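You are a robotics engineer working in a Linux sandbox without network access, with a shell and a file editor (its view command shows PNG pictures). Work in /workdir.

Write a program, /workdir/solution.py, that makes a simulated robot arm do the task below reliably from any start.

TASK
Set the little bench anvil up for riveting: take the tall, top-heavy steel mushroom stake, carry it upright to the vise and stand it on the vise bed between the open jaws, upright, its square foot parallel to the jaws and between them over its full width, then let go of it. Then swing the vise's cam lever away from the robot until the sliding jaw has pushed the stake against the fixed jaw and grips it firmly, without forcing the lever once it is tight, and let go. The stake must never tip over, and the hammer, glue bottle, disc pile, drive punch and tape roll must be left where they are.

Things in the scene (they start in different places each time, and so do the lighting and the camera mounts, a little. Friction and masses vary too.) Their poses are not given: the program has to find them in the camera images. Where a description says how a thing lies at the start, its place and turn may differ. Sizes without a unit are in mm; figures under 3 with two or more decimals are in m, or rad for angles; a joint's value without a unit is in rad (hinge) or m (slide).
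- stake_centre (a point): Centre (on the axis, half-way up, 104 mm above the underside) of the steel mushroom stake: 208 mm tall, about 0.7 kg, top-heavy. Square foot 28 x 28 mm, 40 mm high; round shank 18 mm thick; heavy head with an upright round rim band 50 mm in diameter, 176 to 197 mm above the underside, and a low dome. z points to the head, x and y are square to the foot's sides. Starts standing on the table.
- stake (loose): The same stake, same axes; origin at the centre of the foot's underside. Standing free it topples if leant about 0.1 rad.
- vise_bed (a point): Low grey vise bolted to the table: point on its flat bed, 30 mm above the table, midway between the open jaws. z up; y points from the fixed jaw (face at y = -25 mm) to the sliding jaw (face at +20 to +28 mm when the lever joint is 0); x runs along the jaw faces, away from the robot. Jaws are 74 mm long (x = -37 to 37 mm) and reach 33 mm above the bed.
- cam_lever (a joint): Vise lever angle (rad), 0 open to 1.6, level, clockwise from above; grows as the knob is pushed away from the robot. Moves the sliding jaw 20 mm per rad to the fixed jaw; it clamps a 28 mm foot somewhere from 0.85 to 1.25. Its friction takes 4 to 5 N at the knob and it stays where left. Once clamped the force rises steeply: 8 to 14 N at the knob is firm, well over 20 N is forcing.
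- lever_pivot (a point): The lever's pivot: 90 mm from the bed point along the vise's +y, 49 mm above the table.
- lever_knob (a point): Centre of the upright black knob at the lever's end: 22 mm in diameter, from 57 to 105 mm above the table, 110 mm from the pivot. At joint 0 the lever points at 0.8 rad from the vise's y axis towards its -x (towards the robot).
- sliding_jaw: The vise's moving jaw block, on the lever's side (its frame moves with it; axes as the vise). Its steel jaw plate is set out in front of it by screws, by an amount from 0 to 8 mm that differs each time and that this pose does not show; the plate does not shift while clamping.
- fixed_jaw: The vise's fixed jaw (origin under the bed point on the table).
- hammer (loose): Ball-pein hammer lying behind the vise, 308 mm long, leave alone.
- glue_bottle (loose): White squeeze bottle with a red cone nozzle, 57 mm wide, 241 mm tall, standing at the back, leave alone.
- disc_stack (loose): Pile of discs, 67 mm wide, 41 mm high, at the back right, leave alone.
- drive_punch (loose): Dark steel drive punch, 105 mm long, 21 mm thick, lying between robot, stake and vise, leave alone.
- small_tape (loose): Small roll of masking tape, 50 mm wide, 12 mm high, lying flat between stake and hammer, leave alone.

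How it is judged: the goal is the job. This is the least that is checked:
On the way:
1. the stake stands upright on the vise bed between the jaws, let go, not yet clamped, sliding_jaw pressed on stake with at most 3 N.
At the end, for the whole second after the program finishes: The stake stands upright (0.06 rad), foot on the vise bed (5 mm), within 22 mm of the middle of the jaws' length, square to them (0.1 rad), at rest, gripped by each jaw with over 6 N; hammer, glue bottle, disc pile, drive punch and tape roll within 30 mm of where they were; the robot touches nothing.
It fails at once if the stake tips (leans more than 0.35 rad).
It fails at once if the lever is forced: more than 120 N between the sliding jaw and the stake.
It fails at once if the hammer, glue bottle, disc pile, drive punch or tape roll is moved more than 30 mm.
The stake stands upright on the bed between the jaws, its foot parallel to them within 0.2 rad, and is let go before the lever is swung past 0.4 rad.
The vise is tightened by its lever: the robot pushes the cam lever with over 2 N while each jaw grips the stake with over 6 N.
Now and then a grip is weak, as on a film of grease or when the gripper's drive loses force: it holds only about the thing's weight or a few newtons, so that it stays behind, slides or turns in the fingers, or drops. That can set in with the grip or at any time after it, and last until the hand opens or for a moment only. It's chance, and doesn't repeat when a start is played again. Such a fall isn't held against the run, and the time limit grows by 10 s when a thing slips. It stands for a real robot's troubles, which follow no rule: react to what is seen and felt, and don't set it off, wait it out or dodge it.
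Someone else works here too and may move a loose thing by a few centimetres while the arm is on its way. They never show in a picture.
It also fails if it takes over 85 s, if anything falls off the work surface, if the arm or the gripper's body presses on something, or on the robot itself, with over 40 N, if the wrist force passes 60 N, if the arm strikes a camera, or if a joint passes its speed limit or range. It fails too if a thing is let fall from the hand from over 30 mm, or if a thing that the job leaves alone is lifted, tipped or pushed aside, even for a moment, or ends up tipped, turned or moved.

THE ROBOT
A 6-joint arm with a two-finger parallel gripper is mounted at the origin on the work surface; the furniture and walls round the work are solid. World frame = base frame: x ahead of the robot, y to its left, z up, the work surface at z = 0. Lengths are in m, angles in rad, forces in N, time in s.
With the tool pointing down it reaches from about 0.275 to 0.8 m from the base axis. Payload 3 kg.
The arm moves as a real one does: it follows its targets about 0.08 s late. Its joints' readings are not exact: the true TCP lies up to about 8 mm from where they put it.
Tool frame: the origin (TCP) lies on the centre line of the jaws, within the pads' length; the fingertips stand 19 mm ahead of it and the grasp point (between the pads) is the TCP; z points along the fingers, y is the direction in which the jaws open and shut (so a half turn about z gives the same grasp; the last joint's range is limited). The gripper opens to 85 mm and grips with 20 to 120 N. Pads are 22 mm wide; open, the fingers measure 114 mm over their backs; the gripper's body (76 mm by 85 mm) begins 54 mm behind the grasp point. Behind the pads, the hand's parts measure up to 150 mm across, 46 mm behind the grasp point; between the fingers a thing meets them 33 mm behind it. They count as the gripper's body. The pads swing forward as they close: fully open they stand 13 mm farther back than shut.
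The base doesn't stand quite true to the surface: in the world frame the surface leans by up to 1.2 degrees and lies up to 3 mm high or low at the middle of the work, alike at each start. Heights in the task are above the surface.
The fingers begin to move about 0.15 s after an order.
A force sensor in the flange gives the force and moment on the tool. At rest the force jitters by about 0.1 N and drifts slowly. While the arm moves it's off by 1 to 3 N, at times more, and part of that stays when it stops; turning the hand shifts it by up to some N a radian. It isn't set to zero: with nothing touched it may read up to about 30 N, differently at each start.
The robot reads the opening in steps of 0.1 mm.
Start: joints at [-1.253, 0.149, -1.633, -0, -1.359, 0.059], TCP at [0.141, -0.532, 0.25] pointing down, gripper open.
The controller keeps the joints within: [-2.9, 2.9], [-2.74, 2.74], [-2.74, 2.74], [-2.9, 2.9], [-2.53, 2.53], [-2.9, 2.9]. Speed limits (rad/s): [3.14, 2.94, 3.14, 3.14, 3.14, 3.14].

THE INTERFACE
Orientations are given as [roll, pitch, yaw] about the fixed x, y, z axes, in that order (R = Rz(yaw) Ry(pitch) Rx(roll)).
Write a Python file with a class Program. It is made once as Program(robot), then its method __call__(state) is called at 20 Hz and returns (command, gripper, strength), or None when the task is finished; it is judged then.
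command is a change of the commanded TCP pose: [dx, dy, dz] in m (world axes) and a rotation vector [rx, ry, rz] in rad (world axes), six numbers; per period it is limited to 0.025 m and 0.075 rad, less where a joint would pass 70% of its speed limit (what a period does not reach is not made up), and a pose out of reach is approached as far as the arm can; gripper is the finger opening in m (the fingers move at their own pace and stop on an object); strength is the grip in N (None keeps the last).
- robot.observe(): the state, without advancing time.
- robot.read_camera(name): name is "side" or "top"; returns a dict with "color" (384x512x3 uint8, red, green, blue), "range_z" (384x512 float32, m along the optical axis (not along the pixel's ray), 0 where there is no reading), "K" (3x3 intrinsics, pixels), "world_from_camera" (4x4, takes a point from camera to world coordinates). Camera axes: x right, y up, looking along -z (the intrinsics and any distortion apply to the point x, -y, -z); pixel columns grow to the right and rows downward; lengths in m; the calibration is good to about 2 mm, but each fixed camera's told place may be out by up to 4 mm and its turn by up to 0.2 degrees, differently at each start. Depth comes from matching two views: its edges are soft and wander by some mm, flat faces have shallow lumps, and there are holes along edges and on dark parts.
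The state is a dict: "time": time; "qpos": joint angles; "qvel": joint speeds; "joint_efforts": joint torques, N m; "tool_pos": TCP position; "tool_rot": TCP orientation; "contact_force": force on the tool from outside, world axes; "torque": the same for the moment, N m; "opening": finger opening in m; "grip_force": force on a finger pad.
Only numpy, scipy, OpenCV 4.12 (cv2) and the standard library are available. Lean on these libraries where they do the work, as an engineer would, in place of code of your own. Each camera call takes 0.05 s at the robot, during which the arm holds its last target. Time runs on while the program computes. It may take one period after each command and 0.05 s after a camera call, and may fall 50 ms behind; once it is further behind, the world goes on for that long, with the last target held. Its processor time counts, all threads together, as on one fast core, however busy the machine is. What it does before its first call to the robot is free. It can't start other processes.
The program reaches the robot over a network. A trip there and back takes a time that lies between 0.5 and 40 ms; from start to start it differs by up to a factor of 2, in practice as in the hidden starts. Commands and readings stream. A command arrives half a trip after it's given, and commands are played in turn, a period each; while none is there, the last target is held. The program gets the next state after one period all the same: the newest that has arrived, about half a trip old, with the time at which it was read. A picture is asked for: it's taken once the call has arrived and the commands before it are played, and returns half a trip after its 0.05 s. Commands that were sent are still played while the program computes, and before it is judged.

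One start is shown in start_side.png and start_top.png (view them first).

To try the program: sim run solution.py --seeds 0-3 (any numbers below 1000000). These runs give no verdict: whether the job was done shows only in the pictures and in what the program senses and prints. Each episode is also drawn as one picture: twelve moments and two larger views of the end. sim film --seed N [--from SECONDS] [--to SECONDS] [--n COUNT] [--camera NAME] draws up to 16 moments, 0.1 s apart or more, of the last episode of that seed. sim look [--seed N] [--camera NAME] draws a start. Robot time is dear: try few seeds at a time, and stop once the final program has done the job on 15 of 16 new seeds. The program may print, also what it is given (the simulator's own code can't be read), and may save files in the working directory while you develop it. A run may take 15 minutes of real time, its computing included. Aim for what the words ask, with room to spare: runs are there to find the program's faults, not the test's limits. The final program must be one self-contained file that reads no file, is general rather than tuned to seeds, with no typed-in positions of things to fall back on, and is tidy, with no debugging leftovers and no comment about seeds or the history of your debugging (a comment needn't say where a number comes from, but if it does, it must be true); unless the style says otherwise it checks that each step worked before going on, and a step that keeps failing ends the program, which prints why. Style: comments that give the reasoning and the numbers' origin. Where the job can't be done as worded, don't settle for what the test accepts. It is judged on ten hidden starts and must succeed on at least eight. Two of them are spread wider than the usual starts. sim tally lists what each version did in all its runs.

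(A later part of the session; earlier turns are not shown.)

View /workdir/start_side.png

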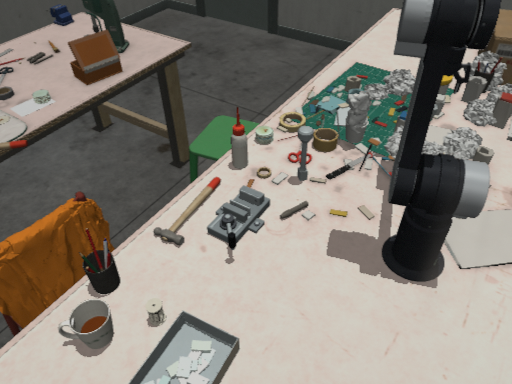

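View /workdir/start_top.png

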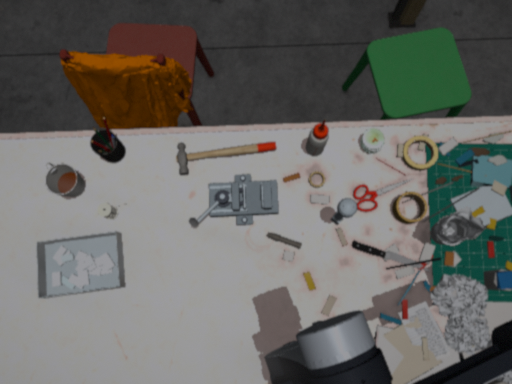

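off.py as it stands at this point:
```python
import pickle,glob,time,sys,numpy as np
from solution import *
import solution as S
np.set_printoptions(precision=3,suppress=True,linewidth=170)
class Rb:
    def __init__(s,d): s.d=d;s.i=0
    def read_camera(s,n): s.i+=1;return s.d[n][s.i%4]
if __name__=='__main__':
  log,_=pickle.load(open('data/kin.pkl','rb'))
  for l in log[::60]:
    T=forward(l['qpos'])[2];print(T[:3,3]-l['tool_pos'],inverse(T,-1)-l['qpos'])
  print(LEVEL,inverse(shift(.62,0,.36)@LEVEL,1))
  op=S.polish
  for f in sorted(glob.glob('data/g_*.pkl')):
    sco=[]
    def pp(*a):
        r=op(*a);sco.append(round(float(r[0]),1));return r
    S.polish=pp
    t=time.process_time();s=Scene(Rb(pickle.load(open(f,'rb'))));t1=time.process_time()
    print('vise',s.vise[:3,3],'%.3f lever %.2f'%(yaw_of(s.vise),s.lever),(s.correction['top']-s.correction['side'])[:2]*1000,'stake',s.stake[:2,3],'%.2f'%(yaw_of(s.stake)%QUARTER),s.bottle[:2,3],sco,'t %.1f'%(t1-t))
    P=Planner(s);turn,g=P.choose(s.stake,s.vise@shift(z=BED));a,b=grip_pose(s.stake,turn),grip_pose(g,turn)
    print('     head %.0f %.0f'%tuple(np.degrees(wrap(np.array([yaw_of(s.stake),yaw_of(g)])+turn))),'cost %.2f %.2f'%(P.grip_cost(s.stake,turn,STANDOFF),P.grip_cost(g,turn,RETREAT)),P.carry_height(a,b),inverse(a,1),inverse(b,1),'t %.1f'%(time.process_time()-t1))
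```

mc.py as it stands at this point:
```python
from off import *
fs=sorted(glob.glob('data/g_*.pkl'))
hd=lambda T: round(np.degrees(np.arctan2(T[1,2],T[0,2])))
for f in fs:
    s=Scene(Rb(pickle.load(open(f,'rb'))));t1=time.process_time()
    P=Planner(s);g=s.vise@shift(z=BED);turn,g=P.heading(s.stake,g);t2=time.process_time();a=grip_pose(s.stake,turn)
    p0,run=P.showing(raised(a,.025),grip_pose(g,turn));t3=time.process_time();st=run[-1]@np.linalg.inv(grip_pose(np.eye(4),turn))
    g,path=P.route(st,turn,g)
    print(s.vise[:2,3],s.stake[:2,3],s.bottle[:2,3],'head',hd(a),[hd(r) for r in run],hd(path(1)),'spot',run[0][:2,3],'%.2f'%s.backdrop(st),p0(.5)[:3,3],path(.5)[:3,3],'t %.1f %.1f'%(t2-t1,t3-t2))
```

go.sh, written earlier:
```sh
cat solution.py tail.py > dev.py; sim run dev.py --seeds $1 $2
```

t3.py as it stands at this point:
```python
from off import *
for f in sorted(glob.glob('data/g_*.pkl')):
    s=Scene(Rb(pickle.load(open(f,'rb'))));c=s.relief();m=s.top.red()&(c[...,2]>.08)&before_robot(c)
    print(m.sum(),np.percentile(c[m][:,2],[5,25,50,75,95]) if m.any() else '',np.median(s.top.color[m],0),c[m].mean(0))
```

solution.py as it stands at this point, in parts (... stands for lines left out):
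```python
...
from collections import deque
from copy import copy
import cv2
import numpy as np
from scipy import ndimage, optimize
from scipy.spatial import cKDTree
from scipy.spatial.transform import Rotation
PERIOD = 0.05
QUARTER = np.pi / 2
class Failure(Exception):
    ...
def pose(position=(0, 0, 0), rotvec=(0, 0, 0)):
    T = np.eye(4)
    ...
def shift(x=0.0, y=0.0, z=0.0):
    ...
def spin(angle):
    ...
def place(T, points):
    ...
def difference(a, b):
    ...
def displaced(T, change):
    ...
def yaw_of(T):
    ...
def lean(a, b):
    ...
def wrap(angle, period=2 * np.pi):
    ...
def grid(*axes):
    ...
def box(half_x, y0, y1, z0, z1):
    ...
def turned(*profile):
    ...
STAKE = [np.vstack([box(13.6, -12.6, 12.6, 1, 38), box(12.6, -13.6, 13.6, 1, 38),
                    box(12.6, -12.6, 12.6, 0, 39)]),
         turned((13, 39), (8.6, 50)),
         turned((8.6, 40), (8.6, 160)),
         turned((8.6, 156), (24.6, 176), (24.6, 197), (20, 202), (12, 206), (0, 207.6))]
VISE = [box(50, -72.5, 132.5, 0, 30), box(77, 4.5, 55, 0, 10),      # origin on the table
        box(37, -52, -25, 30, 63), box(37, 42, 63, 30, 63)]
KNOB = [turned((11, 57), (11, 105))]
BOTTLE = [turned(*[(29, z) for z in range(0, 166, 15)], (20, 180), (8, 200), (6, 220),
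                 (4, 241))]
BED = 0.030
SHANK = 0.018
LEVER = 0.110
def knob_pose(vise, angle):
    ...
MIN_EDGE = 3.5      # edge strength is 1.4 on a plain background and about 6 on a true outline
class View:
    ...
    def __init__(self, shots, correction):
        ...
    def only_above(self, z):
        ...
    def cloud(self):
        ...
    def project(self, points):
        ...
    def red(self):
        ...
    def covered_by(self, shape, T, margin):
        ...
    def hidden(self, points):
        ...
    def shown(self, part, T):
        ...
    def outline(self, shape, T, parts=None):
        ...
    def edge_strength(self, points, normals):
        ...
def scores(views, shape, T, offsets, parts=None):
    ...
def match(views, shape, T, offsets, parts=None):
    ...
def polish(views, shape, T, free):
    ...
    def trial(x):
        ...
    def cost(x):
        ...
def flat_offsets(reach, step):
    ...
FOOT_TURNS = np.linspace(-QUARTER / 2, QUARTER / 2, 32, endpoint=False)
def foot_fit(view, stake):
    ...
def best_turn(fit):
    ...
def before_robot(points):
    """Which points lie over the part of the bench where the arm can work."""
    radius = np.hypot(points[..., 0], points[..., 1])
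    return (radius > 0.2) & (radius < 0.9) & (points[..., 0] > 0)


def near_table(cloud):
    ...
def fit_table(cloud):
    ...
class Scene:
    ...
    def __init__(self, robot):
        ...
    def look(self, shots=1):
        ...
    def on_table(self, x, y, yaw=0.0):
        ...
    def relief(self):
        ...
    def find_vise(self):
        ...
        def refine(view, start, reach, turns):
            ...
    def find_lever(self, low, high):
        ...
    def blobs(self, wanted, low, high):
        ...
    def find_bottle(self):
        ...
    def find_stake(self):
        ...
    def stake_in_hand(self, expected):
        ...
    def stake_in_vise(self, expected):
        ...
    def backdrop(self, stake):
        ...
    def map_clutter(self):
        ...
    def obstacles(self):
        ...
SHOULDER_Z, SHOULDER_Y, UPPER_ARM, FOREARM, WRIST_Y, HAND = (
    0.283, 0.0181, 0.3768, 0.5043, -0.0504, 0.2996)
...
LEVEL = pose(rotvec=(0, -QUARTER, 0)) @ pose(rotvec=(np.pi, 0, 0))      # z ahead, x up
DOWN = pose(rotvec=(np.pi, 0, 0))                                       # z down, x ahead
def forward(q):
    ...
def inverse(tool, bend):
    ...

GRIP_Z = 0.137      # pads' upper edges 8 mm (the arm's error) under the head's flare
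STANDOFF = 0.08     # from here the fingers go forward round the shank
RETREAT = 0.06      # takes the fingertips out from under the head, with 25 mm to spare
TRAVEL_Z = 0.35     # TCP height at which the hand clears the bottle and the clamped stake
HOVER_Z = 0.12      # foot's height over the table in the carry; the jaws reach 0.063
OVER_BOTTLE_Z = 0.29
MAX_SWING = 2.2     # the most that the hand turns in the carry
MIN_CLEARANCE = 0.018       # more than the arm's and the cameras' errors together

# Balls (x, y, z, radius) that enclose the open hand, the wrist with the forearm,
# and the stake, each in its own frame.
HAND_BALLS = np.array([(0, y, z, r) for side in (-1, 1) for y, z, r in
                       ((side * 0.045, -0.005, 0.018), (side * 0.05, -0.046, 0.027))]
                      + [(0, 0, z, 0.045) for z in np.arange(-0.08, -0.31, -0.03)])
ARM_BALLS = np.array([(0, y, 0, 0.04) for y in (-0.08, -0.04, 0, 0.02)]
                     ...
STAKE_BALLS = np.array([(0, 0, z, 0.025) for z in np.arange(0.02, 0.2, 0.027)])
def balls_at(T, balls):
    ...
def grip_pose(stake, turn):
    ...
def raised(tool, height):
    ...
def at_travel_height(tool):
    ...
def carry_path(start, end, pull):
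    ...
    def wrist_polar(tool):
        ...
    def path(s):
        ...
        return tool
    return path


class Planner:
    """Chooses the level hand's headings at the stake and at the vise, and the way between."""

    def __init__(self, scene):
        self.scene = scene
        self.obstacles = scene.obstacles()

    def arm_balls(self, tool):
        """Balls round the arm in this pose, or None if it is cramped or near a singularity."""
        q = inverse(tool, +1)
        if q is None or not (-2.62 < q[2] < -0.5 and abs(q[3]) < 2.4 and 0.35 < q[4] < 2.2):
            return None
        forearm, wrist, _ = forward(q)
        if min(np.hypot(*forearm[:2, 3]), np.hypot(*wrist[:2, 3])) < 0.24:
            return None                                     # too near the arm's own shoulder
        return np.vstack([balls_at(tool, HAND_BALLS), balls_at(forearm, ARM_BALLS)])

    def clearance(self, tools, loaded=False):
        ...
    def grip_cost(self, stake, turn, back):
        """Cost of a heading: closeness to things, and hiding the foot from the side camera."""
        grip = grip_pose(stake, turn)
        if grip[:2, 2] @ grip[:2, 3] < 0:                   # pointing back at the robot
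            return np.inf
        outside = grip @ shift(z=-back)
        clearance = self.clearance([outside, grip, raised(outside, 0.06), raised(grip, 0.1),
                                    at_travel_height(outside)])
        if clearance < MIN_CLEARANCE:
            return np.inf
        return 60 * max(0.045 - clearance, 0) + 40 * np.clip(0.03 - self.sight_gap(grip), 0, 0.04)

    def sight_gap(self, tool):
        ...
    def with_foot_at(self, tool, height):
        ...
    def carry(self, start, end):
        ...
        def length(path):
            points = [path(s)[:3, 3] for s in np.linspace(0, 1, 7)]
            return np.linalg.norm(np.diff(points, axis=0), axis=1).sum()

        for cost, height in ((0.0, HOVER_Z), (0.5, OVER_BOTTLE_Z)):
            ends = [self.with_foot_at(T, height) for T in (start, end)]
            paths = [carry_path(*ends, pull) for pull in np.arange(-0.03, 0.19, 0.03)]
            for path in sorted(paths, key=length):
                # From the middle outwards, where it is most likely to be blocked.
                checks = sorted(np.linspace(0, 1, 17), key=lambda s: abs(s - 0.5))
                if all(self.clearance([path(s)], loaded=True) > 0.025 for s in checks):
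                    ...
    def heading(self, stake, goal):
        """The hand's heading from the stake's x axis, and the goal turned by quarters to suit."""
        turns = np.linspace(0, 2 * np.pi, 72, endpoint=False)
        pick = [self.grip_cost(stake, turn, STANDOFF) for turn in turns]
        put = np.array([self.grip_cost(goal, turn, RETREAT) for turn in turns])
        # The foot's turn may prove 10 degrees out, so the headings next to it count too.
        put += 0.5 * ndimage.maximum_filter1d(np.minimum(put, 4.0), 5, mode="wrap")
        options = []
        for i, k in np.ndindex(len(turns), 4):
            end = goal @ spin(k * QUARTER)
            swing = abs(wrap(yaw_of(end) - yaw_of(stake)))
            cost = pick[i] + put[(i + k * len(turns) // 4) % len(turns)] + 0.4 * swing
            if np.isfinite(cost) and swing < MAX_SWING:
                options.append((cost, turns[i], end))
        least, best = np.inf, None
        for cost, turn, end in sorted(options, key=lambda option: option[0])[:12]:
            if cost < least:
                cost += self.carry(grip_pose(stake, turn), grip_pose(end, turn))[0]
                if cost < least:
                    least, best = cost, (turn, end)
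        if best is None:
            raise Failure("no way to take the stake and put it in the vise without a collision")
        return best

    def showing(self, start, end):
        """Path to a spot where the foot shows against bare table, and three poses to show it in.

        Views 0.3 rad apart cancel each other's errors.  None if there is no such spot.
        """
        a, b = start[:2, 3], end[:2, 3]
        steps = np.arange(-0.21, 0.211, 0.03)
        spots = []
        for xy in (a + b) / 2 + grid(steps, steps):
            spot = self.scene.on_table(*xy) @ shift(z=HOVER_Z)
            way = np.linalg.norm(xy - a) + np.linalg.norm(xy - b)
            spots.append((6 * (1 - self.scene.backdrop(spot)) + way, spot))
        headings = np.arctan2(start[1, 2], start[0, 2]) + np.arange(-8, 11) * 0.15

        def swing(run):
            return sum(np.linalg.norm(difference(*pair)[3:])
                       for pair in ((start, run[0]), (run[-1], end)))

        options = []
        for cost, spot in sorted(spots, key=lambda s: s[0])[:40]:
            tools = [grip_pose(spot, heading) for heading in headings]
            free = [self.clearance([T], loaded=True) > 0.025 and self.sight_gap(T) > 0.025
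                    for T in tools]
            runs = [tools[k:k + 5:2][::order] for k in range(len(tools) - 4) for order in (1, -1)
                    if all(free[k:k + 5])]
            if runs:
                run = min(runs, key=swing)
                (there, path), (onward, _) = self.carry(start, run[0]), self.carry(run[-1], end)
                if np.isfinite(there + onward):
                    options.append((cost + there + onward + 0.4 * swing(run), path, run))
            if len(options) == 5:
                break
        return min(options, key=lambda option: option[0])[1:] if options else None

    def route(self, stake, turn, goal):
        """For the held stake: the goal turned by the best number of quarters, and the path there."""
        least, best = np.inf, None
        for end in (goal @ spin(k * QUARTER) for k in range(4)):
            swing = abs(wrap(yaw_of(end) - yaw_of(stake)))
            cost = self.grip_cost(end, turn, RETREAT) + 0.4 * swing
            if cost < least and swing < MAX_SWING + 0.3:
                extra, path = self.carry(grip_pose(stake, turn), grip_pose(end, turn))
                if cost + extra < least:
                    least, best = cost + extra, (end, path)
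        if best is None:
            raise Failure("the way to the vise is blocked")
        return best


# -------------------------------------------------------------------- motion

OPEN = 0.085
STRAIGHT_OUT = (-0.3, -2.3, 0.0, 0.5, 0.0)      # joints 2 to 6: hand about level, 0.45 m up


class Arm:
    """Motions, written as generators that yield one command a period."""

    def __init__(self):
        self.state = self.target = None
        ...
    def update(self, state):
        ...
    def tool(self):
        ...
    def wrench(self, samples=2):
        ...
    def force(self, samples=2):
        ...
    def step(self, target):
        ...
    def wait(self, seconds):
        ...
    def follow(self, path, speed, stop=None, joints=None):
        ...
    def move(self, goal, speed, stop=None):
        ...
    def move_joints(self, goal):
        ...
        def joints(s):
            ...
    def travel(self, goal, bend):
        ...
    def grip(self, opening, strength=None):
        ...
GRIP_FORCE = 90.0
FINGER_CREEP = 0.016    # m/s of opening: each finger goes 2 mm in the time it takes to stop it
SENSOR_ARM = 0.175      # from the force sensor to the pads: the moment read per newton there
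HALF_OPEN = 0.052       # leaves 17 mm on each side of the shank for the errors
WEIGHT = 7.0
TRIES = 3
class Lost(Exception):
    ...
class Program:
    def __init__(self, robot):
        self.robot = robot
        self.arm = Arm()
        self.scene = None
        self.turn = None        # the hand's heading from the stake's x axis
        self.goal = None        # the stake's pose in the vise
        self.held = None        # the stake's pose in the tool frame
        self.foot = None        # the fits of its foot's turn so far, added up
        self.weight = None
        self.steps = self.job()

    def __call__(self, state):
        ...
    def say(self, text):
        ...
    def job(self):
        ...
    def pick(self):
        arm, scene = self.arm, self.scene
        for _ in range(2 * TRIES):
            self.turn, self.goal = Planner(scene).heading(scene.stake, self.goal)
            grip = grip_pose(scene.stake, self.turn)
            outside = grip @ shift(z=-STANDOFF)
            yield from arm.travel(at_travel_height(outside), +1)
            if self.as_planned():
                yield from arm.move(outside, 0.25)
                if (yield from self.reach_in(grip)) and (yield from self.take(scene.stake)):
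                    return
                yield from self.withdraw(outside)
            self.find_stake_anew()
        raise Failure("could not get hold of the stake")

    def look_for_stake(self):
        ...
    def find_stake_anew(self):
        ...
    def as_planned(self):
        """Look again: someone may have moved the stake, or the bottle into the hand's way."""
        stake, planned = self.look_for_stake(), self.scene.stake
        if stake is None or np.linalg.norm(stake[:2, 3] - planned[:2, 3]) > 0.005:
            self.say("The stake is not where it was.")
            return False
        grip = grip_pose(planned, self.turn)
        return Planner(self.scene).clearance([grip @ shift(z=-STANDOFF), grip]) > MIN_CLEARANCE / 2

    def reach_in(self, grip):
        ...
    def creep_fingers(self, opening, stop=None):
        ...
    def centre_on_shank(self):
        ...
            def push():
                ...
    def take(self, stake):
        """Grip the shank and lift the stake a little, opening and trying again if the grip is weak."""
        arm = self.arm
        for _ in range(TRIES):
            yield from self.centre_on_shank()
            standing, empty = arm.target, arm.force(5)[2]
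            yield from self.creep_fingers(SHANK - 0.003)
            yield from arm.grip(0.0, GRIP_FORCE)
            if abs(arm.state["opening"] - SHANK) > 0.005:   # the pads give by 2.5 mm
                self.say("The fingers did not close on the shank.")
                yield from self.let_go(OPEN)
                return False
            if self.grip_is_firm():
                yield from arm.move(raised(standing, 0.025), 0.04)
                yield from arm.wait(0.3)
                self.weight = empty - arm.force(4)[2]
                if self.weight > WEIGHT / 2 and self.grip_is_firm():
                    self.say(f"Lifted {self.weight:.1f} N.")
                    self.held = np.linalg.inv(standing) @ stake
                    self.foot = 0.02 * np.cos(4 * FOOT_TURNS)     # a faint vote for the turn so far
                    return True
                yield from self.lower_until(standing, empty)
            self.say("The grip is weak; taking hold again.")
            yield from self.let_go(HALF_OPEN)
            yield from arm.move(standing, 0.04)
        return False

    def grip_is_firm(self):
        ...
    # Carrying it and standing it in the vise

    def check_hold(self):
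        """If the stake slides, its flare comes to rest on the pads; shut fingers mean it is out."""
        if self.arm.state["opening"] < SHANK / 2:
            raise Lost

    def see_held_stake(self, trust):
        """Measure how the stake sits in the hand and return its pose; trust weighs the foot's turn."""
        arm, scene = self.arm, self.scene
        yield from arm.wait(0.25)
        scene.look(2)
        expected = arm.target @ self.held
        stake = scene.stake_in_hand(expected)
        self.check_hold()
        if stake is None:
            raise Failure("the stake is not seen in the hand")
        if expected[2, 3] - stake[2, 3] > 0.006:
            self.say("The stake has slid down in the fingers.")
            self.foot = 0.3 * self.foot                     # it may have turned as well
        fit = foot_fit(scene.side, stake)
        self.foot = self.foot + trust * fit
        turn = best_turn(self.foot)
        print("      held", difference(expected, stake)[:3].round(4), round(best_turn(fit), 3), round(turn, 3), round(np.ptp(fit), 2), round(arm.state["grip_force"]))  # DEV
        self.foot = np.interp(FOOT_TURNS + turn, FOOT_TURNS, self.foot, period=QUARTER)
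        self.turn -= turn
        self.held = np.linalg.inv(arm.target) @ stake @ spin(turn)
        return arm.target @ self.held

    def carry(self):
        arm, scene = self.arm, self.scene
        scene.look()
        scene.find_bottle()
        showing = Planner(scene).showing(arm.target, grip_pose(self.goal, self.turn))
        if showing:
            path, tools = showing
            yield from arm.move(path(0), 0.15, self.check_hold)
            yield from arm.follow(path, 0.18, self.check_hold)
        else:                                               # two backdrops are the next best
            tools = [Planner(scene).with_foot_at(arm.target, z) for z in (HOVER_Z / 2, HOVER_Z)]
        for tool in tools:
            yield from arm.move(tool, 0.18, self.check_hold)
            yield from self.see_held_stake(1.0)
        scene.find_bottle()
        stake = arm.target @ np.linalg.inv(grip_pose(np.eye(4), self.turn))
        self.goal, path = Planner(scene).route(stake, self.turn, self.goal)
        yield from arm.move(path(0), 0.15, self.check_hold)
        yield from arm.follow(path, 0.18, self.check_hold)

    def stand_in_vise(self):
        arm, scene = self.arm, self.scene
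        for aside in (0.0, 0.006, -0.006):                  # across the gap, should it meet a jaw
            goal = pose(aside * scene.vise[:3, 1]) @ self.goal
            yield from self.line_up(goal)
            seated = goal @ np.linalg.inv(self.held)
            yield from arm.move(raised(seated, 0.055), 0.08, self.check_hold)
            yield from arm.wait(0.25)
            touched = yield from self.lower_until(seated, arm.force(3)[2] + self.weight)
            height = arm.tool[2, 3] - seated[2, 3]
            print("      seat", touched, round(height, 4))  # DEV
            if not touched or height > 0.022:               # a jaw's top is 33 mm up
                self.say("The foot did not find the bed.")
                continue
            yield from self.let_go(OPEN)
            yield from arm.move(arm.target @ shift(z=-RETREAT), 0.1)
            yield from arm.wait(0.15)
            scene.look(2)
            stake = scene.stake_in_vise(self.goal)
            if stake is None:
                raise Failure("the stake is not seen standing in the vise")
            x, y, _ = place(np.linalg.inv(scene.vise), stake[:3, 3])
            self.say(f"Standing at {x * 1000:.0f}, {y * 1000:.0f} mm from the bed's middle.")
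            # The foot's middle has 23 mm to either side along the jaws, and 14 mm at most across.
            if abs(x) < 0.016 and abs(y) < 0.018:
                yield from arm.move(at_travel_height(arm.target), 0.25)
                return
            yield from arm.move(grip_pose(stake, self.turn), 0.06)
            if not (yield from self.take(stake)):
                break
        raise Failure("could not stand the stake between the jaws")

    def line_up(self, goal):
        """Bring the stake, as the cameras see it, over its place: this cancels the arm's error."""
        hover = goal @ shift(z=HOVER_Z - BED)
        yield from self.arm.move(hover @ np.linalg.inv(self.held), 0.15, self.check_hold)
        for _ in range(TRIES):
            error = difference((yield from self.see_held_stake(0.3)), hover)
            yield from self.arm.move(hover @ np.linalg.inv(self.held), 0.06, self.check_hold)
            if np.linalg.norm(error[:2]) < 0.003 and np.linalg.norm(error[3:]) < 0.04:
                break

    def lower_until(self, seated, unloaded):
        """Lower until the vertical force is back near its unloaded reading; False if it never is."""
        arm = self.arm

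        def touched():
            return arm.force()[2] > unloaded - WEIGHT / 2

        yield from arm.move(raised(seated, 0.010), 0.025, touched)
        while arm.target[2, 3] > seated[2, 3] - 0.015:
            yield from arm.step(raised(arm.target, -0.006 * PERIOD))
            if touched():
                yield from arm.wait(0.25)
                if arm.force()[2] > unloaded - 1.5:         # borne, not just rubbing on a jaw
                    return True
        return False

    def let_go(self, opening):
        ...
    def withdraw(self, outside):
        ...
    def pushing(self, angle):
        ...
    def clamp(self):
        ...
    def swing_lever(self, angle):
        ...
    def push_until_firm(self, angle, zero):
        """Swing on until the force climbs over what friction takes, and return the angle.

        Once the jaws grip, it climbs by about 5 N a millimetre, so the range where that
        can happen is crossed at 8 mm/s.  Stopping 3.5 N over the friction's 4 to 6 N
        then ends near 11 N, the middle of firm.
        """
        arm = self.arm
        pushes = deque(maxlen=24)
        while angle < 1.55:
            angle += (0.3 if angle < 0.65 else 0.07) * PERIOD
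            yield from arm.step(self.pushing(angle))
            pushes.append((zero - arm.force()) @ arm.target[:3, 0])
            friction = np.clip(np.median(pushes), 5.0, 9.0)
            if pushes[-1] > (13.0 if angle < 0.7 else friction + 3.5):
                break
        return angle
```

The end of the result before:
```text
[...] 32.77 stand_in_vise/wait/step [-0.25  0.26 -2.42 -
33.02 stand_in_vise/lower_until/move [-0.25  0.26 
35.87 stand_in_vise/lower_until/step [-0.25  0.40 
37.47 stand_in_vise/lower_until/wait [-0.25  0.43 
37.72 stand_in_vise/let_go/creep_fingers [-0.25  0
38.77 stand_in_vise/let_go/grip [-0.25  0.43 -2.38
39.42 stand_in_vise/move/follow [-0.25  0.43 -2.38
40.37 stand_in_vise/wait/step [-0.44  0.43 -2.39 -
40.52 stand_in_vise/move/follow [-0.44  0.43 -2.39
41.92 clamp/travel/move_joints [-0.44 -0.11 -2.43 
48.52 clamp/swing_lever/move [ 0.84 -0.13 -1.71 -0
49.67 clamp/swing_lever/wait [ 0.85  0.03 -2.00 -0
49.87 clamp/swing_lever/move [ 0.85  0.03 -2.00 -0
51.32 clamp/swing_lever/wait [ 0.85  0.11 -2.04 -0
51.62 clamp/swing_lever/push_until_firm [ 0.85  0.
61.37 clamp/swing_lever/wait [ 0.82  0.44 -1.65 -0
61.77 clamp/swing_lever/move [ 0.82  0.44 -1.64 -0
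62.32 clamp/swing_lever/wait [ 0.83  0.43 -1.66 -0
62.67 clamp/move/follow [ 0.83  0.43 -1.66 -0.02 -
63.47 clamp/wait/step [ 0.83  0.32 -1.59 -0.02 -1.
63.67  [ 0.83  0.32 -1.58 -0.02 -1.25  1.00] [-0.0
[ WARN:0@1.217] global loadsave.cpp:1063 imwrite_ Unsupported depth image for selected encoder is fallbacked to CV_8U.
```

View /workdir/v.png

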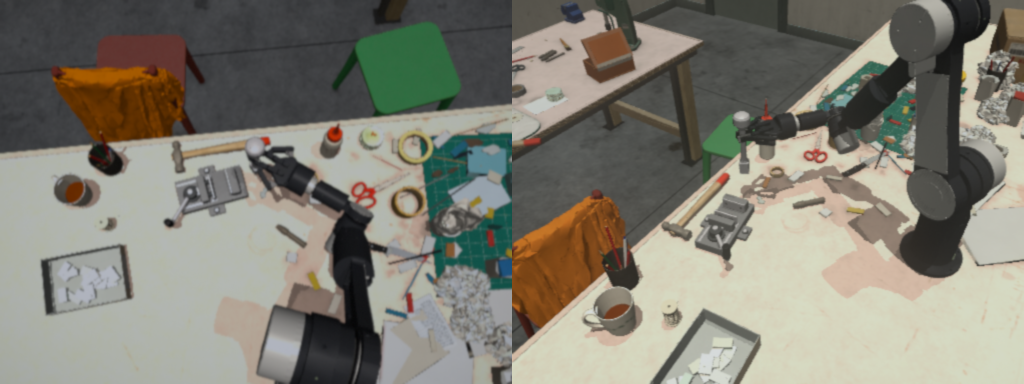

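```bash
cd /workdir; python3 - <<'E'
s=open('solution.py').read()
def rep(a,b,new):
    global s
    i=s.index(a);j=s.index(b,i);s=s[:i]+new+s[j:]
def sub(a,b):
    global s
    assert a in s,a
    s=s.replace(a,b)
rep("    def __init__(self, scene):\n        self.scene = scene\n        self.obs","        return np.vstack([balls_at(tool, HAND",'''    def __init__(self, scene, strict=True):
        """Plans are made with strict margins, so that later corrections fit in the looser ones."""
        self.scene = scene
        self.obstacles = scene.obstacles()
        self.gap = 0.022 if strict else 0.012       # to other things; the arm errs by up to 0.008
        self.fold = 2.62 if strict else 2.69        # of joint 3: the forearm clears the shoulder
        self.bend = 0.35 if strict else 0.2         # of joint 5, which is singular at zero
        self.inner = 0.24 if strict else 0.21       # from the base's axis to the wrist

    def arm_balls(self, tool):
        """Balls round the arm in this pose, or None if it is cramped or near a singularity."""
        q = inverse(tool, +1)
        if q is None or not (-self.fold < q[2] < -0.5 and abs(q[3]) < 2.5 and self.bend < q[4] < 2.3):
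            return None
        forearm, wrist, _ = forward(q)
        if min(np.hypot(*forearm[:2, 3]), np.hypot(*wrist[:2, 3])) < self.inner:
            return None
''')
sub("MIN_CLEARANCE = 0.018       # more than the arm's and the cameras' errors together\n","")
sub("if clearance < MIN_CLEARANCE:","if clearance < self.gap:")
sub("self.clearance([path(s)], loaded=True) > 0.025","self.clearance([path(s)], loaded=True) > self.gap + 0.005")
sub("np.minimum(put, 4.0)","np.minimum(put, 8.0)")
sub("        return Planner(self.scene).clearance([grip @ shift(z=-STANDOFF), grip]) > MIN_CLEARANCE / 2","        planner = Planner(self.scene, strict=False)\n        return planner.clearance([grip @ shift(z=-STANDOFF), grip]) > planner.gap")
sub("Planner(scene).route(","Planner(scene, strict=False).route(")
sub("(0.3 if angle < 0.65 else 0.07)","(0.3 if angle < 0.7 else 0.07)")
sub("13.0 if angle < 0.7 else","13.0 if angle < 0.74 else")
sub("raised(seated, 0.010), 0.025, touched","raised(seated, 0.010), 0.03, touched")
open('solution.py','w').write(s)
E
cat > mc2.py <<'E'
from off import *
from copy import copy
from multiprocessing import Pool
fs=sorted(glob.glob('data/g_*.pkl'))
SC=[Scene(Rb(pickle.load(open(f,'rb')))) for f in fs[:6]]
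hd=lambda T: round(np.degrees(np.arctan2(T[1,2],T[0,2])))
def low(q0,q1,s):
    m=1
    for u in np.linspace(0,1,25):
        f,w,T=forward(q0+u*(q1-q0));b=np.vstack([balls_at(T,HAND_BALLS),balls_at(f,ARM_BALLS)]);m=min(m,(b[:,2]-b[:,3]).min())
    return m
def one(i):
    r=np.random.default_rng(i);s=copy(SC[i%6])
    while 1:
        v=s.on_table(r.uniform(.39,.63),r.uniform(-.02,.25),r.uniform(-.4,.4));st=s.on_table(r.uniform(.37,.64),r.uniform(-.3,-.02),r.uniform(0,1.57));b=s.on_table(r.uniform(.5,.7),r.uniform(-.2,.1))
        def out(T,m):
            x,y,_=place(np.linalg.inv(v),T[:3,3]);return abs(x)>.06+m or y<-.075-m
        if out(st,.05) and out(b,.05) and np.linalg.norm((st-b)[:2,3])>.09:break
    l=place(np.linalg.inv(s.vise),s.clutter);m=(abs(l[:,0])<.11)&(l[:,1]>-.09)&(l[:,1]<.2)
    c=s.clutter[~m];c=c[np.linalg.norm(c[:,:2]-st[:2,3],axis=1)>.05]
    s.clutter=np.vstack([c,place(v,l[m])]);s.vise,s.stake,s.bottle=v,st,b
    d='%d v%s %.2f s%s %.2f b%s '%(i,v[:2,3],yaw_of(v),st[:2,3],yaw_of(st),b[:2,3]);t=time.process_time()
    try:
        P=Planner(s);turn,g=P.heading(st,v@shift(z=BED));a=grip_pose(st,turn);e=grip_pose(g,turn)
        sh=P.showing(raised(a,.025),e);last=sh[1][-1] if sh else P.with_foot_at(a,HOVER_Z)
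        turn+=r.uniform(-.15,.15);g,path=Planner(s,False).route(last@np.linalg.inv(grip_pose(np.eye(4),turn)),turn,g)
        q0=inverse(pose((.141,-.532,TRAVEL_Z))@spin(-1.312)@DOWN,-1);qa=inverse(at_travel_height(a@shift(z=-STANDOFF)),1);qe=inverse(at_travel_height(grip_pose(g,turn)@shift(z=-RETREAT)),1)
        pu=lambda an: knob_pose(v,an)@shift(x=-.021,z=.09)@DOWN
        ql=inverse(at_travel_height(pu(-.22)),-1);ok=ql is not None and all(inverse(shift(z=z)@pu(an),-1) is not None for an in(-.2,.8,1.5) for z in(0,.1))
        if not ok: return d+'LEVER',0,0,0,0
        p1=np.r_[qa[0],STRAIGHT_OUT];p2=np.r_[qe[0],STRAIGHT_OUT]
        return '',min(low(q0,p1,s),low(p1,qa,s),low(qe,p2,s),low(p2,ql,s)),sh is None,max(path(.5)[2,3],sh[0](.5)[2,3] if sh else 0)>.35,time.process_time()-t
    except Failure as f: return d+str(f)[:20],0,0,0,0
if __name__=='__main__':
    R=Pool(4).map(one,range(240))
    for x in R:
        if x[0]:print(x[0])
    A=np.array([x[1:] for x in R if not x[0]],float);print(len(A),'min z',A[:,0].min(),'noshow',A[:,1].sum(),'high',A[:,2].sum(),'t',A[:,3].mean(),A[:,3].max())
E
OMP_NUM_THREADS=1 python3 mc2.py
```

```text
32 v[0.428 0.135] -0.10 s[ 0.457 -0.108] 1.53 b[0.693 0.001] the way to the vise 
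66 v[0.612 0.167] -0.34 s[ 0.539 -0.168] 1.33 b[ 0.521 -0.069] no way to take the s
68 v[0.491 0.134] 0.12 s[ 0.618 -0.228] 0.16 b[ 0.579 -0.136] no way to take the s
73 v[0.508 0.062] -0.19 s[ 0.636 -0.238] 0.05 b[ 0.671 -0.149] no way to take the s
78 v[0.491 0.227] 0.01 s[ 0.596 -0.196] 0.89 b[ 0.576 -0.103] no way to take the s
82 v[0.629 0.211] -0.23 s[ 0.635 -0.186] 1.47 b[ 0.545 -0.108] no way to take the s
83 v[ 0.466 -0.008] 0.10 s[ 0.453 -0.204] 0.39 b[ 0.678 -0.078] the way to the vise 
92 v[0.534 0.   ] -0.12 s[ 0.46  -0.289] 1.35 b[ 0.507 -0.199] no way to take the s
96 v[0.467 0.109] 0.27 s[ 0.382 -0.028] 0.96 b[ 0.518 -0.183] no way to take the s
97 v[0.552 0.097] 0.02 s[ 0.634 -0.25 ] 1.17 b[ 0.507 -0.185] the way to the vise 
99 v[0.511 0.133] 0.01 s[ 0.632 -0.128] 0.89 b[ 0.557 -0.034] no way to take the s
102 v[0.428 0.138] 0.26 s[ 0.45  -0.108] 0.73 b[ 0.678 -0.031] the way to the vise 
109 v[0.52  0.207] 0.20 s[ 0.46  -0.132] 0.31 b[ 0.53  -0.049] no way to take the s
124 v[0.578 0.192] 0.38 s[ 0.572 -0.116] 1.47 b[ 0.536 -0.023] no way to take the s
125 v[0.559 0.153] 0.24 s[ 0.503 -0.097] 0.41 b[0.696 0.04 ] the way to the vise 
142 v[0.395 0.009] 0.12 s[ 0.629 -0.084] 1.43 b[ 0.546 -0.124] no way to take the s
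168 v[0.415 0.095] 0.27 s[ 0.587 -0.289] 0.22 b[ 0.543 -0.176] no way to take the s
189 v[0.507 0.018] -0.03 s[ 0.593 -0.261] 0.04 b[ 0.538 -0.183] no way to take the s
191 v[0.623 0.194] -0.32 s[ 0.478 -0.134] 1.08 b[0.558 0.03 ] the way to the vise 
195 v[0.398 0.003] 0.23 s[ 0.451 -0.13 ] 0.27 b[ 0.533 -0.005] the way to the vise 
204 v[0.519 0.199] 0.09 s[ 0.431 -0.297] 0.32 b[ 0.512 -0.118] no way to take the s
218 v[0.625 0.141] 0.24 s[ 0.542 -0.255] 0.41 b[ 0.542 -0.164] no way to take the s
224 v[0.474 0.029] -0.21 s[ 0.619 -0.223] 0.80 b[ 0.521 -0.171] no way to take the s
228 v[0.394 0.164] 0.08 s[ 0.403 -0.029] 0.49 b[ 0.623 -0.045] the way to the vise 
233 v[0.413 0.136] -0.31 s[ 0.489 -0.258] 1.15 b[ 0.503 -0.087] no way to take the s
215 min z 0.25431815406227426 noshow 47.0 high 32.0 t 0.773449377195349 1.1015477650000065
```

```bash
cd /workdir; cat > mc3.py <<'E'
import mc2
from mc2 import *
oh=Planner.heading
def h(self,stake,goal):
    for nm,T,back in(('pick',stake,STANDOFF),('put ',goal,RETREAT)):
        r=''
        for a in np.radians(np.arange(-130,151,5)):
            g=grip_pose(T,a-yaw_of(T));o=g@shift(z=-back);c=self.clearance([o,g,raised(o,.06),raised(g,.1)]);t=self.clearance([at_travel_height(o)])
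            r+='k' if c==-np.inf else 'o' if c<self.gap else 't' if t<self.gap else 'b' if g[:2,2]@g[:2,3]<0 else '.'
        print('  ',nm,r[:26]+'|'+r[26:])
    return oh(self,stake,goal)
Planner.heading=h
for i in (32,66,68,73,78,82,83,92,96,97,99,102,109,124,125,142,191,195,204,228,233): print(one(i)[0])
s=SC[0];im=np.zeros((700,600,3),'u1')
for p in s.clutter[np.argsort(s.clutter[:,2])]: cv2.circle(im,(int(300-p[1]*400),int(500-p[0]*600)),1,tuple(int(x) for x in cv2.applyColorMap(np.uint8([[np.clip(p[2]*1200,0,255)]]),cv2.COLORMAP_TURBO)[0,0]),-1)
cv2.imwrite('v.png',im)
E
python3 mc3.py
```

View /workdir/v.png

```text
   pick kttbbboooooo......kkkkkkkk|kkkkkk.....oooooooooookkkkkkkkk
   put  kkkkkkktbboooo..........kk|kkkkkkkkkkkk..........bbbbtokkk
32 v[0.428 0.135] -0.10 s[ 0.457 -0.108] 1.53 b[0.693 0.001] the way to the vise 
   pick kooooooooooooooooookkkkkkk|kkkoooooooooooooooookkkkkkkkkkk
   put  kkkkkkkoooob..............|..........ooooooooooooooookkkkk
66 v[0.612 0.167] -0.34 s[ 0.539 -0.168] 1.33 b[ 0.521 -0.069] no way to take the s
   pick kkoooooooooooooooooooooooo|ooooooooooooooooookkkkkkkkkkkkk
   put  kkkkkkktbbbboooo.........k|kkkkkkkkkkk.......oooooooookkkk
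68 v[0.491 0.134] 0.12 s[ 0.618 -0.228] 0.16 b[ 0.579 -0.136] no way to take the s
   pick kkoooooooooooooooooooooooo|oooooooooooooooookkkkkkkkkkkkkk
   put  kkkkktbbboooo..........kkk|kkkkkkkkk...........bboookkkkkk
73 v[0.508 0.062] -0.19 s[ 0.636 -0.238] 0.05 b[ 0.671 -0.149] no way to take the s
   pick koooooooooooooooooooooooko|oooooooooooooooooookkkkkkkkkkkk
   put  kkkkkkkkktboooo...........|.kkkkkkkkkk.......ooooooooootkk
78 v[0.491 0.227] 0.01 s[ 0.596 -0.196] 0.89 b[ 0.576 -0.103] no way to take the s
   pick kkkooooooooooooooooooooooo|oooooooooooooooooookkkkkkkkkkkk
   put  kkkkkkkkkoooo.............|...........oooooooooooooobkkkkk
82 v[0.629 0.211] -0.23 s[ 0.635 -0.186] 1.47 b[ 0.545 -0.108] no way to take the s
   pick oobb..oooooooo..kkkkkkkkkk|kkk....ooooooooooookkkkkkkkkkkk
   put  kkkttbbb....ooooo...kkkkkk|kkkkkkkk......oooooobbttkkkkkkk
83 v[ 0.466 -0.008] 0.10 s[ 0.453 -0.204] 0.39 b[ 0.678 -0.078] the way to the vise 
   pick ooooooooooooooookkkkkkkkkk|.ooooooooooooooookkkkkkkkkkkkkk
   put  kkkktbbbboooo.........kkkk|kkkkkkk....oooooooooooookkkkkkk
92 v[0.534 0.   ] -0.12 s[ 0.46  -0.289] 1.35 b[ 0.507 -0.199] no way to take the s
   pick kttttbooooooo.....kkkkkkkk|kkkkkkkkkkoo..oooooookkkkkkkkkk
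   put  kkkkkkttbbb...oooo.....kkk|kkkkkkkkkkk.....oooooooooookkkk
96 v[0.467 0.109] 0.27 s[ 0.382 -0.028] 0.96 b[ 0.518 -0.183] no way to take the s
   pick kkbb....oooooooooooooooooo|oooooooooooooooookkkkkkkkkkkkkk
   put  kkkkkktbbbboooo..........k|kkkkkkkk....ooooooooooooookkkkk
97 v[0.552 0.097] 0.02 s[ 0.634 -0.25 ] 1.17 b[ 0.507 -0.185] the way to the vise 
   pick kkkooooooooooooooooooooooo|ooooooooooooooooobbbkkkkkkkkkkk
   put  kkkkkkktbbboooo..........k|kkkkkkkkkk..oooooooooooooookkkk
99 v[0.511 0.133] 0.01 s[ 0.632 -0.128] 0.89 b[ 0.557 -0.034] no way to take the s
   pick kttbbb.oooooooo...kkkkkkkk|kkkkkkoo.oooooooooooookkkkkkkkk
   put  kkkkkkkttbbb..oooo......kk|kkkkkkkkkkkk..........bbboookkk
102 v[0.428 0.138] 0.26 s[ 0.45  -0.108] 0.73 b[ 0.678 -0.031] the way to the vise 
   pick oooooooooooooooookkkkkkkkk|kkkkk....ooooooooooookkkkkkkkkk
   put  kkkkkkkktbbbboooo.........|..kkkkkkkk.....oooooooooooookkk
109 v[0.52  0.207] 0.20 s[ 0.46  -0.132] 0.31 b[ 0.53  -0.049] no way to take the s
   pick kkoooooooooooooooooookkkkk|kkkoooooooooooooooobtkkkkkkkkkk
   put  kkkkkkkkbbbb....oooo......|.....kk....ooooooooooooooookkkk
124 v[0.578 0.192] 0.38 s[ 0.572 -0.116] 1.47 b[ 0.536 -0.023] no way to take the s
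   pick kktboooooooo.......kkkkkkk|kkkkk.....oooooooooootkkkkkkkkk
   put  kkkkkkktbbbb..oooo........|.kkkkkkk............ooooookkkkk
125 v[0.559 0.153] 0.24 s[ 0.503 -0.097] 0.41 b[0.696 0.04 ] the way to the vise 
   pick kkkbbboooooooooooooooooooo|oooooooooooooooooooookkkkkkkkkk
   put  kkkttbbbb....oooo..kkkkkkk|kkkkkkkkkkk.....oooooookkkkkkkk
142 v[0.395 0.009] 0.12 s[ 0.629 -0.084] 1.43 b[ 0.546 -0.124] no way to take the s
   pick oooooooooooo......kkkkkkkk|kkkkk...oooooooooooookkkkkkkkkk
   put  kkkkkkkkoooo..............|.....oooooooooooooooooobbbkkkkk
191 v[0.623 0.194] -0.32 s[ 0.478 -0.134] 1.08 b[0.558 0.03 ] the way to the vise 
   pick oooooooooooooooookkkkkkkkk|kkkkk....ooooooooooookkkkkkkkkk
   put  kkkotbbbb....oooo..kkkkkkk|kkkkkkkkkk......oooooookkkkkkkk
195 v[0.398 0.003] 0.23 s[ 0.451 -0.13 ] 0.27 b[ 0.533 -0.005] the way to the vise 
   pick ooooooooooo....kkkkkkkkkkk|oooooooooooooooookkkkkkkkkkkkkk
   put  kkkkkkkktbbboooo..........|.kkkkkkkkk....oooooooooooootkkk
204 v[0.519 0.199] 0.09 s[ 0.431 -0.297] 0.32 b[ 0.512 -0.118] no way to take the s
   pick kktttbbooooooo....kkkkkkkk|kkkkkkkkkoo....oooooookkkkkkkkk
   put  kkkkkkktttbboooo........kk|kkkkkkkkkkkkkk.........boooookk
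228 v[0.394 0.164] 0.08 s[ 0.403 -0.029] 0.49 b[ 0.623 -0.045] the way to the vise 
   pick oooooooooooooooookkkkkkkkk|k..oooooooooooooookkkkkkkkkkkkk
   put  kkkkkkktoooo............kk|kkkkkkkkkkkkk.....ooooooooookkk
233 v[0.413 0.136] -0.31 s[ 0.489 -0.258] 1.15 b[ 0.503 -0.087] no way to take the s
```

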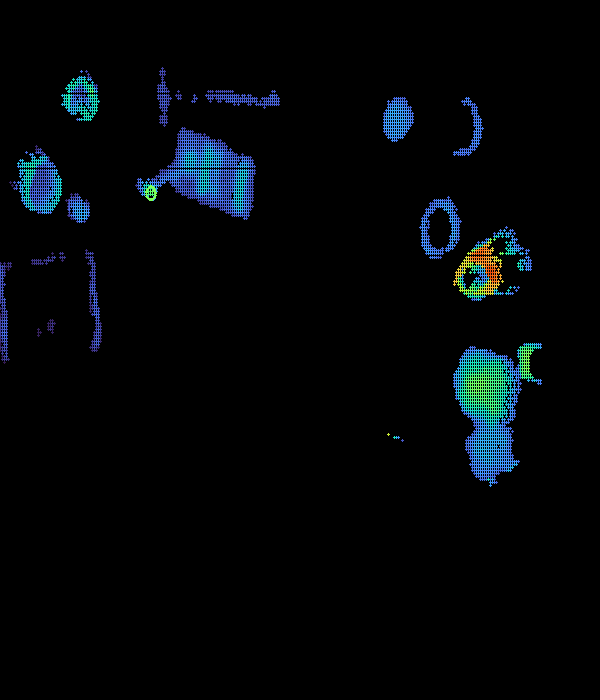

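```bash
cd /workdir; python3 - <<'E'
s=open('solution.py').read()
def rep(a,b,new):
    global s
    i=s.index(a);j=s.index(b,i);s=s[:i]+new+s[j:]
def sub(a,b):
    global s
    assert a in s,a
    s=s.replace(a,b)
sub("(radius > 0.2) &","(radius > 0.27) &")
sub("if grip[:2, 2] @ grip[:2, 3] < 0:                   # pointing back at the robot","if grip[:2, 2] @ grip[:2, 3] < -0.2:                # pointing back at the robot")
sub('''        if best is None:
            raise Failure("no way to take the stake and put it in the vise without a collision")
        return best
''','''        return best
''')
sub('''"""The hand's heading from the stake's x axis, and the goal turned by quarters to suit."""''','''"""The hand's heading from the stake's x axis and the goal turned by quarters to suit, or None."""''')
sub("key=lambda option: option[0])[:12]:","key=lambda option: option[0])[:20]:")
sub('''            self.turn, self.goal = Planner(scene).heading(scene.stake, self.goal)
''','''            plan = (Planner(scene).heading(scene.stake, self.goal)
                    or Planner(scene, strict=False).heading(scene.stake, self.goal))
            if plan is None:
                raise Failure("no way to take the stake and put it in the vise without a collision")
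            self.turn, self.goal = plan
''')
rep("    def route(","# -------------------------------------------------------------------- motion",'''    def route(self, stake, turn, goal):
        """For the held stake: the goal turned by the best number of quarters, and the path there.

        If the hand has no room at any quarter, the foot may go in up to 0.1 rad askew,
        half of what is allowed; the jaws square it as they close.
        """
        for askew in (0.0, 0.05, -0.05, 0.1, -0.1):
            options = []
            for end in (goal @ spin(k * QUARTER + askew) for k in range(4)):
                swing = abs(wrap(yaw_of(end) - yaw_of(stake)))
                cost = self.grip_cost(end, turn, RETREAT) + 0.4 * swing
                if np.isfinite(cost) and swing < MAX_SWING:
                    extra, path = self.carry(grip_pose(stake, turn), grip_pose(end, turn))
                    if path:
                        options.append((cost + extra, end, path))
            if options:
                return min(options, key=lambda option: option[0])[1:]
        raise Failure("the way to the vise is blocked")


''')
sub("MAX_SWING = 2.2 ","MAX_SWING = 3.0 ")
sub("        for cost, spot in sorted(spots, key=lambda s: s[0])[:40]:","        for cost, spot in sorted(spots, key=lambda s: s[0])[:100]:")
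sub("headings = np.arctan2(start[1, 2], start[0, 2]) + np.arange(-8, 11) * 0.15","headings = np.arange(-0.45, 1.9, 0.15)")
sub("            spot = self.scene.on_table(*xy) @ shift(z=HOVER_Z)\n","            if np.linalg.norm(xy) < 0.4:                    # too near the base for a level hand\n                continue\n            spot = self.scene.on_table(*xy) @ shift(z=HOVER_Z)\n")
sub("showing = Planner(scene).showing(arm.target, grip_pose(self.goal, self.turn))","showing = Planner(scene, strict=False).showing(arm.target, grip_pose(self.goal, self.turn))")
open('solution.py','w').write(s)
s=open('mc2.py').read()
s=s.replace("turn,g=P.heading(st,v@shift(z=BED));","pl=P.heading(st,v@shift(z=BED)) or Planner(s,False).heading(st,v@shift(z=BED))\n        if not pl: raise Failure('nopick')\n        turn,g=pl;").replace("sh=P.showing","sh=Planner(s,False).showing")
open('mc2.py','w').write(s)
E
OMP_NUM_THREADS=1 python3 mc2.py;OMP_NUM_THREADS=1 python3 mc.py
```

```text
68 v[0.491 0.134] 0.12 s[ 0.618 -0.228] 0.16 b[ 0.579 -0.136] nopick
78 v[0.491 0.227] 0.01 s[ 0.596 -0.196] 0.89 b[ 0.576 -0.103] nopick
189 v[0.507 0.018] -0.03 s[ 0.593 -0.261] 0.04 b[ 0.538 -0.183] nopick
218 v[0.625 0.141] 0.24 s[ 0.542 -0.255] 0.41 b[ 0.542 -0.164] nopick
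236 min z 0.24967919855927415 noshow 0.0 high 41.0 t 0.744818738190678 2.3637003080000003
[0.533 0.185] [ 0.584 -0.092] [ 0.675 -0.078] head 32 [43, 60, 77] 58 spot [0.525 0.144] 0.99 [0.54  0.048 0.255] [0.532 0.174 0.253] t 0.2 0.5
[0.417 0.156] [ 0.545 -0.124] [ 0.659 -0.112] head 27 [34, 52, 69] 75 spot [0.539 0.144] 1.00 [0.536 0.029 0.256] [0.477 0.151 0.253] t 0.2 0.4
[0.552 0.138] [ 0.547 -0.066] [ 0.683 -0.08 ] head 41 [43, 60, 77] 78 spot [0.546 0.015] 0.94 [ 0.548 -0.022  0.26 ] [0.552 0.08  0.258] t 0.2 0.5
[0.538 0.043] [ 0.61  -0.159] [ 0.645 -0.056] head 14 [26, 43, 60] 50 spot [ 0.482 -0.08 ] 0.93 [ 0.545 -0.12   0.259] [ 0.518 -0.013  0.257] t 0.2 0.5
[0.459 0.181] [ 0.414 -0.087] [ 0.689 -0.085] head 43 [43, 60, 77] -47 spot [ 0.464 -0.005] 1.00 [ 0.441 -0.045  0.252] [0.593 0.134 0.25 ] t 0.2 0.4
[0.546 0.183] [ 0.549 -0.139] [0.537 0.012] head 30 [60, 43, 26] -49 spot [0.543 0.179] 0.90 [0.538 0.038 0.428] [0.595 0.114 0.256] t 0.2 0.5
[0.477 0.192] [ 0.537 -0.121] [ 0.682 -0.009] head -36 [69, 86, 103] 71 spot [0.413 0.134] 1.00 [0.572 0.05  0.261] [0.446 0.18  0.257] t 0.2 0.4
[0.488 0.064] [ 0.565 -0.059] [ 0.681 -0.124] head 37 [52, 69, 86] 91 spot [0.552 0.131] 1.00 [0.565 0.039 0.26 ] [0.52  0.099 0.258] t 0.2 0.4
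[0.598 0.009] [ 0.44  -0.115] [ 0.654 -0.122] head 33 [69, 52, 34] -19 spot [ 0.486 -0.016] 1.00 [ 0.466 -0.063  0.256] [ 0.579 -0.005  0.256] t 0.2 0.4
[0.558 0.204] [ 0.589 -0.272] [ 0.638 -0.132] head -25 [26, 43, 60] 0 spot [0.571 0.095] 1.00 [ 0.583 -0.073  0.429] [0.558 0.197 0.254] t 0.2 0.5
[0.458 0.207] [ 0.596 -0.169] [ 0.675 -0.101] head 20 [43, 60, 77] 70 spot [0.525 0.177] 0.99 [0.559 0.029 0.255] [0.491 0.196 0.251] t 0.2 0.4
[0.441 0.072] [ 0.56  -0.167] [ 0.642 -0.107] head 13 [52, 69, 86] 99 spot [0.557 0.08 ] 0.99 [ 0.548 -0.022  0.257] [0.498 0.08  0.255] t 0.2 0.4
```

```bash
cd /workdir; python3 - <<'E'
s=open('solution.py').read()
def rep(a,b,new):
    global s
    i=s.index(a);j=s.index(b,i);s=s[:i]+new+s[j:]
def sub(a,b):
    global s
    assert a in s,a
    s=s.replace(a,b)
rep("    def see_held_stake","    def stand_in_vise",'''    def see_held_stake(self):
        """Measure how the stake sits in the hand; True if it has slid since it was last seen."""
        arm, scene = self.arm, self.scene
        yield from arm.wait(0.25)
        scene.look(2)
        expected = arm.target @ self.held
        stake = scene.stake_in_hand(expected)
        self.check_hold()
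        if stake is None:
            raise Failure("the stake is not seen in the hand")
        print("      held", difference(expected, stake)[:3].round(4), round(best_turn(foot_fit(scene.side, stake)), 3), round(arm.state["grip_force"]))  # DEV
        self.held = np.linalg.inv(arm.target) @ stake
        slid = expected[2, 3] - stake[2, 3] > 0.006 or lean(expected, stake) > 0.01
        if slid:
            self.say("The stake has slid in the fingers.")
        return slid

    def measure_foot(self):
        """Show the foot to the side camera from a few angles, to learn how it is turned."""
        arm, scene = self.arm, self.scene
        scene.look()
        scene.find_bottle()
        planner = Planner(scene, strict=False)
        showing = planner.showing(arm.target, grip_pose(self.goal, self.turn))
        if showing:
            path, tools = showing
            yield from arm.move(path(0), 0.15, self.check_hold)
            yield from arm.follow(path, 0.18, self.check_hold)
        else:                                               # two backdrops are the next best
            tools = [planner.with_foot_at(arm.target, z) for z in (HOVER_Z / 2, HOVER_Z)]
        fit = 0.02 * np.cos(4 * FOOT_TURNS)                 # a faint vote for the turn so far
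        for tool in tools:
            yield from arm.move(tool, 0.18, self.check_hold)
            if (yield from self.see_held_stake()):
                fit *= 0.3                                  # it may have turned as well
            fit += foot_fit(scene.side, arm.target @ self.held)
        print("      turn", round(best_turn(fit), 3))  # DEV
        self.held = self.held @ spin(best_turn(fit))
        self.turn -= best_turn(fit)

    def carry(self):
        arm, scene = self.arm, self.scene
        for _ in range(2):
            yield from self.measure_foot()
            scene.find_bottle()
            stake = arm.target @ np.linalg.inv(grip_pose(np.eye(4), self.turn))
            self.goal, path = Planner(scene, strict=False).route(stake, self.turn, self.goal)
            yield from arm.move(path(0), 0.15, self.check_hold)
            yield from arm.follow(path, 0.18, self.check_hold)
            # Over the vise the foot's turn can't be seen well, so after a slide it is shown
            # again, unless that (10 s) would leave under 35 s for the rest of the job.
            slid = yield from self.line_up(self.goal)
            if not slid or arm.state["time"] > 40:
                return

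''')
sub('''            goal = pose(aside * scene.vise[:3, 1]) @ self.goal
            yield from self.line_up(goal)
''','''            goal = pose(aside * scene.vise[:3, 1]) @ self.goal
            if aside:
                yield from self.line_up(goal)
''')
rep("    def line_up(self, goal)","    def lower_until",'''    def line_up(self, goal):
        """Bring the stake, as the cameras see it, over its place: this cancels the arm's error.

        Returns whether it was seen to slide.
        """
        arm, slid = self.arm, False
        hover = goal @ shift(z=HOVER_Z - BED)
        yield from arm.move(hover @ np.linalg.inv(self.held), 0.15, self.check_hold)
        for _ in range(TRIES):
            slid |= yield from self.see_held_stake()
            error = difference(arm.target @ self.held, hover)
            yield from arm.move(hover @ np.linalg.inv(self.held), 0.06, self.check_hold)
            if np.linalg.norm(error[:2]) < 0.003 and np.linalg.norm(error[3:]) < 0.04:
                break
        return slid

''')
sub("                    self.foot = 0.02 * np.cos(4 * FOOT_TURNS)     # a faint vote for the turn so far\n","")
sub("        self.foot = None        # the fits of its foot's turn so far, added up\n","")
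open('solution.py','w').write(s)
s=open('mc2.py').read()
s=s.replace("return '',min(low(q0,p1,s),low(p1,qa,s),low(qe,p2,s),low(p2,ql,s)),","return '',low(q0,p1,s),low(p1,qa,s),low(qe,p2,s),low(p2,ql,s),").replace("print(len(A),","print(np.percentile(A[:,:4],[0,50],axis=0));print(len(A),").replace("range(240)","range(60)")
open('mc2.py','w').write(s)
E
OMP_NUM_THREADS=1 python3 mc2.py; sh go.sh 8,10,11,12 | grep -v "drawn\|near\|invise"
```

```text
[[0.311 0.255 0.258 0.294]
 [0.311 0.262 0.264 0.302]]
60 min z 0.31123986931743064 noshow 16.05808789689677 high 16.10130095168933 t 0.30314167558445837 0.3154977561102413
seed 8: ran (62.86 s, 4.02 s of it while the program computed)
  peaks (forces smoothed over 0.04 s; joint_speed as a share of its limit): {'wrist_N': 16.72, 'joint_speed': 0.44}; upsets: ['stake was moved 16 mm at 6.7 s']
  printed:
    data/r_25873128/
      7.0 s  The stake is not where it was.
     18.8 s  Lifted 7.0 N.
          held [-0.0003 -0.0025  0.0017] 0.097 87
          held [-0.0009  0.0014  0.0015] 0.143 87
          held [-0.0019 -0.0007 -0.0006] 0.091 87
          turn 0.107
          held [-0.0004 -0.0002 -0.0006] -0.02 87
          seat True 0.0024
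     39.1 s  Standing at 0, -4 mm from the bed's middle.
     60.4 s  Pushed the knob with 12.9 N.
          final [-0.0011 -0.013   0.03  ]
     61.4 s  Done: the stake is clamped, with the lever at 1.07 rad.
seed 10: ran (58.96 s, 4.09 s of it while the program computed)
  peaks (forces smoothed over 0.04 s; joint_speed as a share of its limit): {'wrist_N': 13.37, 'joint_speed': 0.48}
  printed:
    data/r_25874405/
     16.2 s  Lifted 8.2 N.
          held [ 0.0003  0.0011 -0.0018] -0.002 88
          held [-0.0004 -0.0004  0.001 ] 0.009 88
          held [-0.0009  0.0006 -0.0008] 0.013 88
          turn 0.008
          held [-0.0015  0.0032  0.0001] -0.145 88
          held [-0.001  -0.0005  0.0011] -0.227 88
          seat True 0.0029
     36.6 s  Standing at -1, -9 mm from the bed's middle.
     56.5 s  Pushed the knob with 11.5 N.
          final [-0.001  -0.0127  0.03  ]
     57.5 s  Done: the stake is clamped, with the lever at 1.08 rad.
seed 11: ran (59.48 s, 3.43 s of it while the program computed)
  peaks (forces smoothed over 0.04 s; joint_speed as a share of its limit): {'wrist_N': 11.69, 'joint_speed': 0.47}
  printed:
    data/r_25874890/
     15.1 s  Lifted 6.3 N.
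          held [-0.0005  0.0008  0.0008] -0.062 88
          held [0.001  0.0012 0.0008] -0.19 88
          held [-0.0016 -0.0006 -0.0001] -0.208 88
          turn -0.173
          held [-0.0015 -0.0007  0.0005] 0.164 88
          seat True 0.0013
     35.5 s  Standing at -0, -1 mm from the bed's middle.
     57.0 s  Pushed the knob with 11.6 N.
          final [ 0.0004 -0.0122  0.03  ]
     58.0 s  Done: the stake is clamped, with the lever at 0.99 rad.
seed 12: ran (65.21 s, 3.16 s of it while the program computed)
  peaks (forces smoothed over 0.04 s; joint_speed as a share of its limit): {'wrist_N': 11.13, 'joint_speed': 0.47}
  printed:
    data/r_25877201/
          touch 0.0032 0.29
          touch 0.0017 -0.34
     16.8 s  Lifted 7.3 N.
          held [-0.0014  0.0023 -0.0015] 0.021 87
          held [-0.0007  0.002   0.0019] -0.012 87
          held [ 0.0012 -0.0002  0.0005] 0.025 87
          turn 0.014
          held [-0.0007  0.0044 -0.0017] 0.0 87
          held [-0.0021  0.0022  0.0015] 0.0 87
          held [ 0.0018 -0.001  -0.0005] 0.0 87
          seat True 0.0013
     44.6 s  Standing at -4, -13 mm from the bed's middle.
     62.7 s  Pushed the knob with 10.7 N.
          final [-0.0035 -0.0131  0.03  ]
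     63.7 s  Done: the stake is clamped, with the lever at 0.90 rad.
4 run
```

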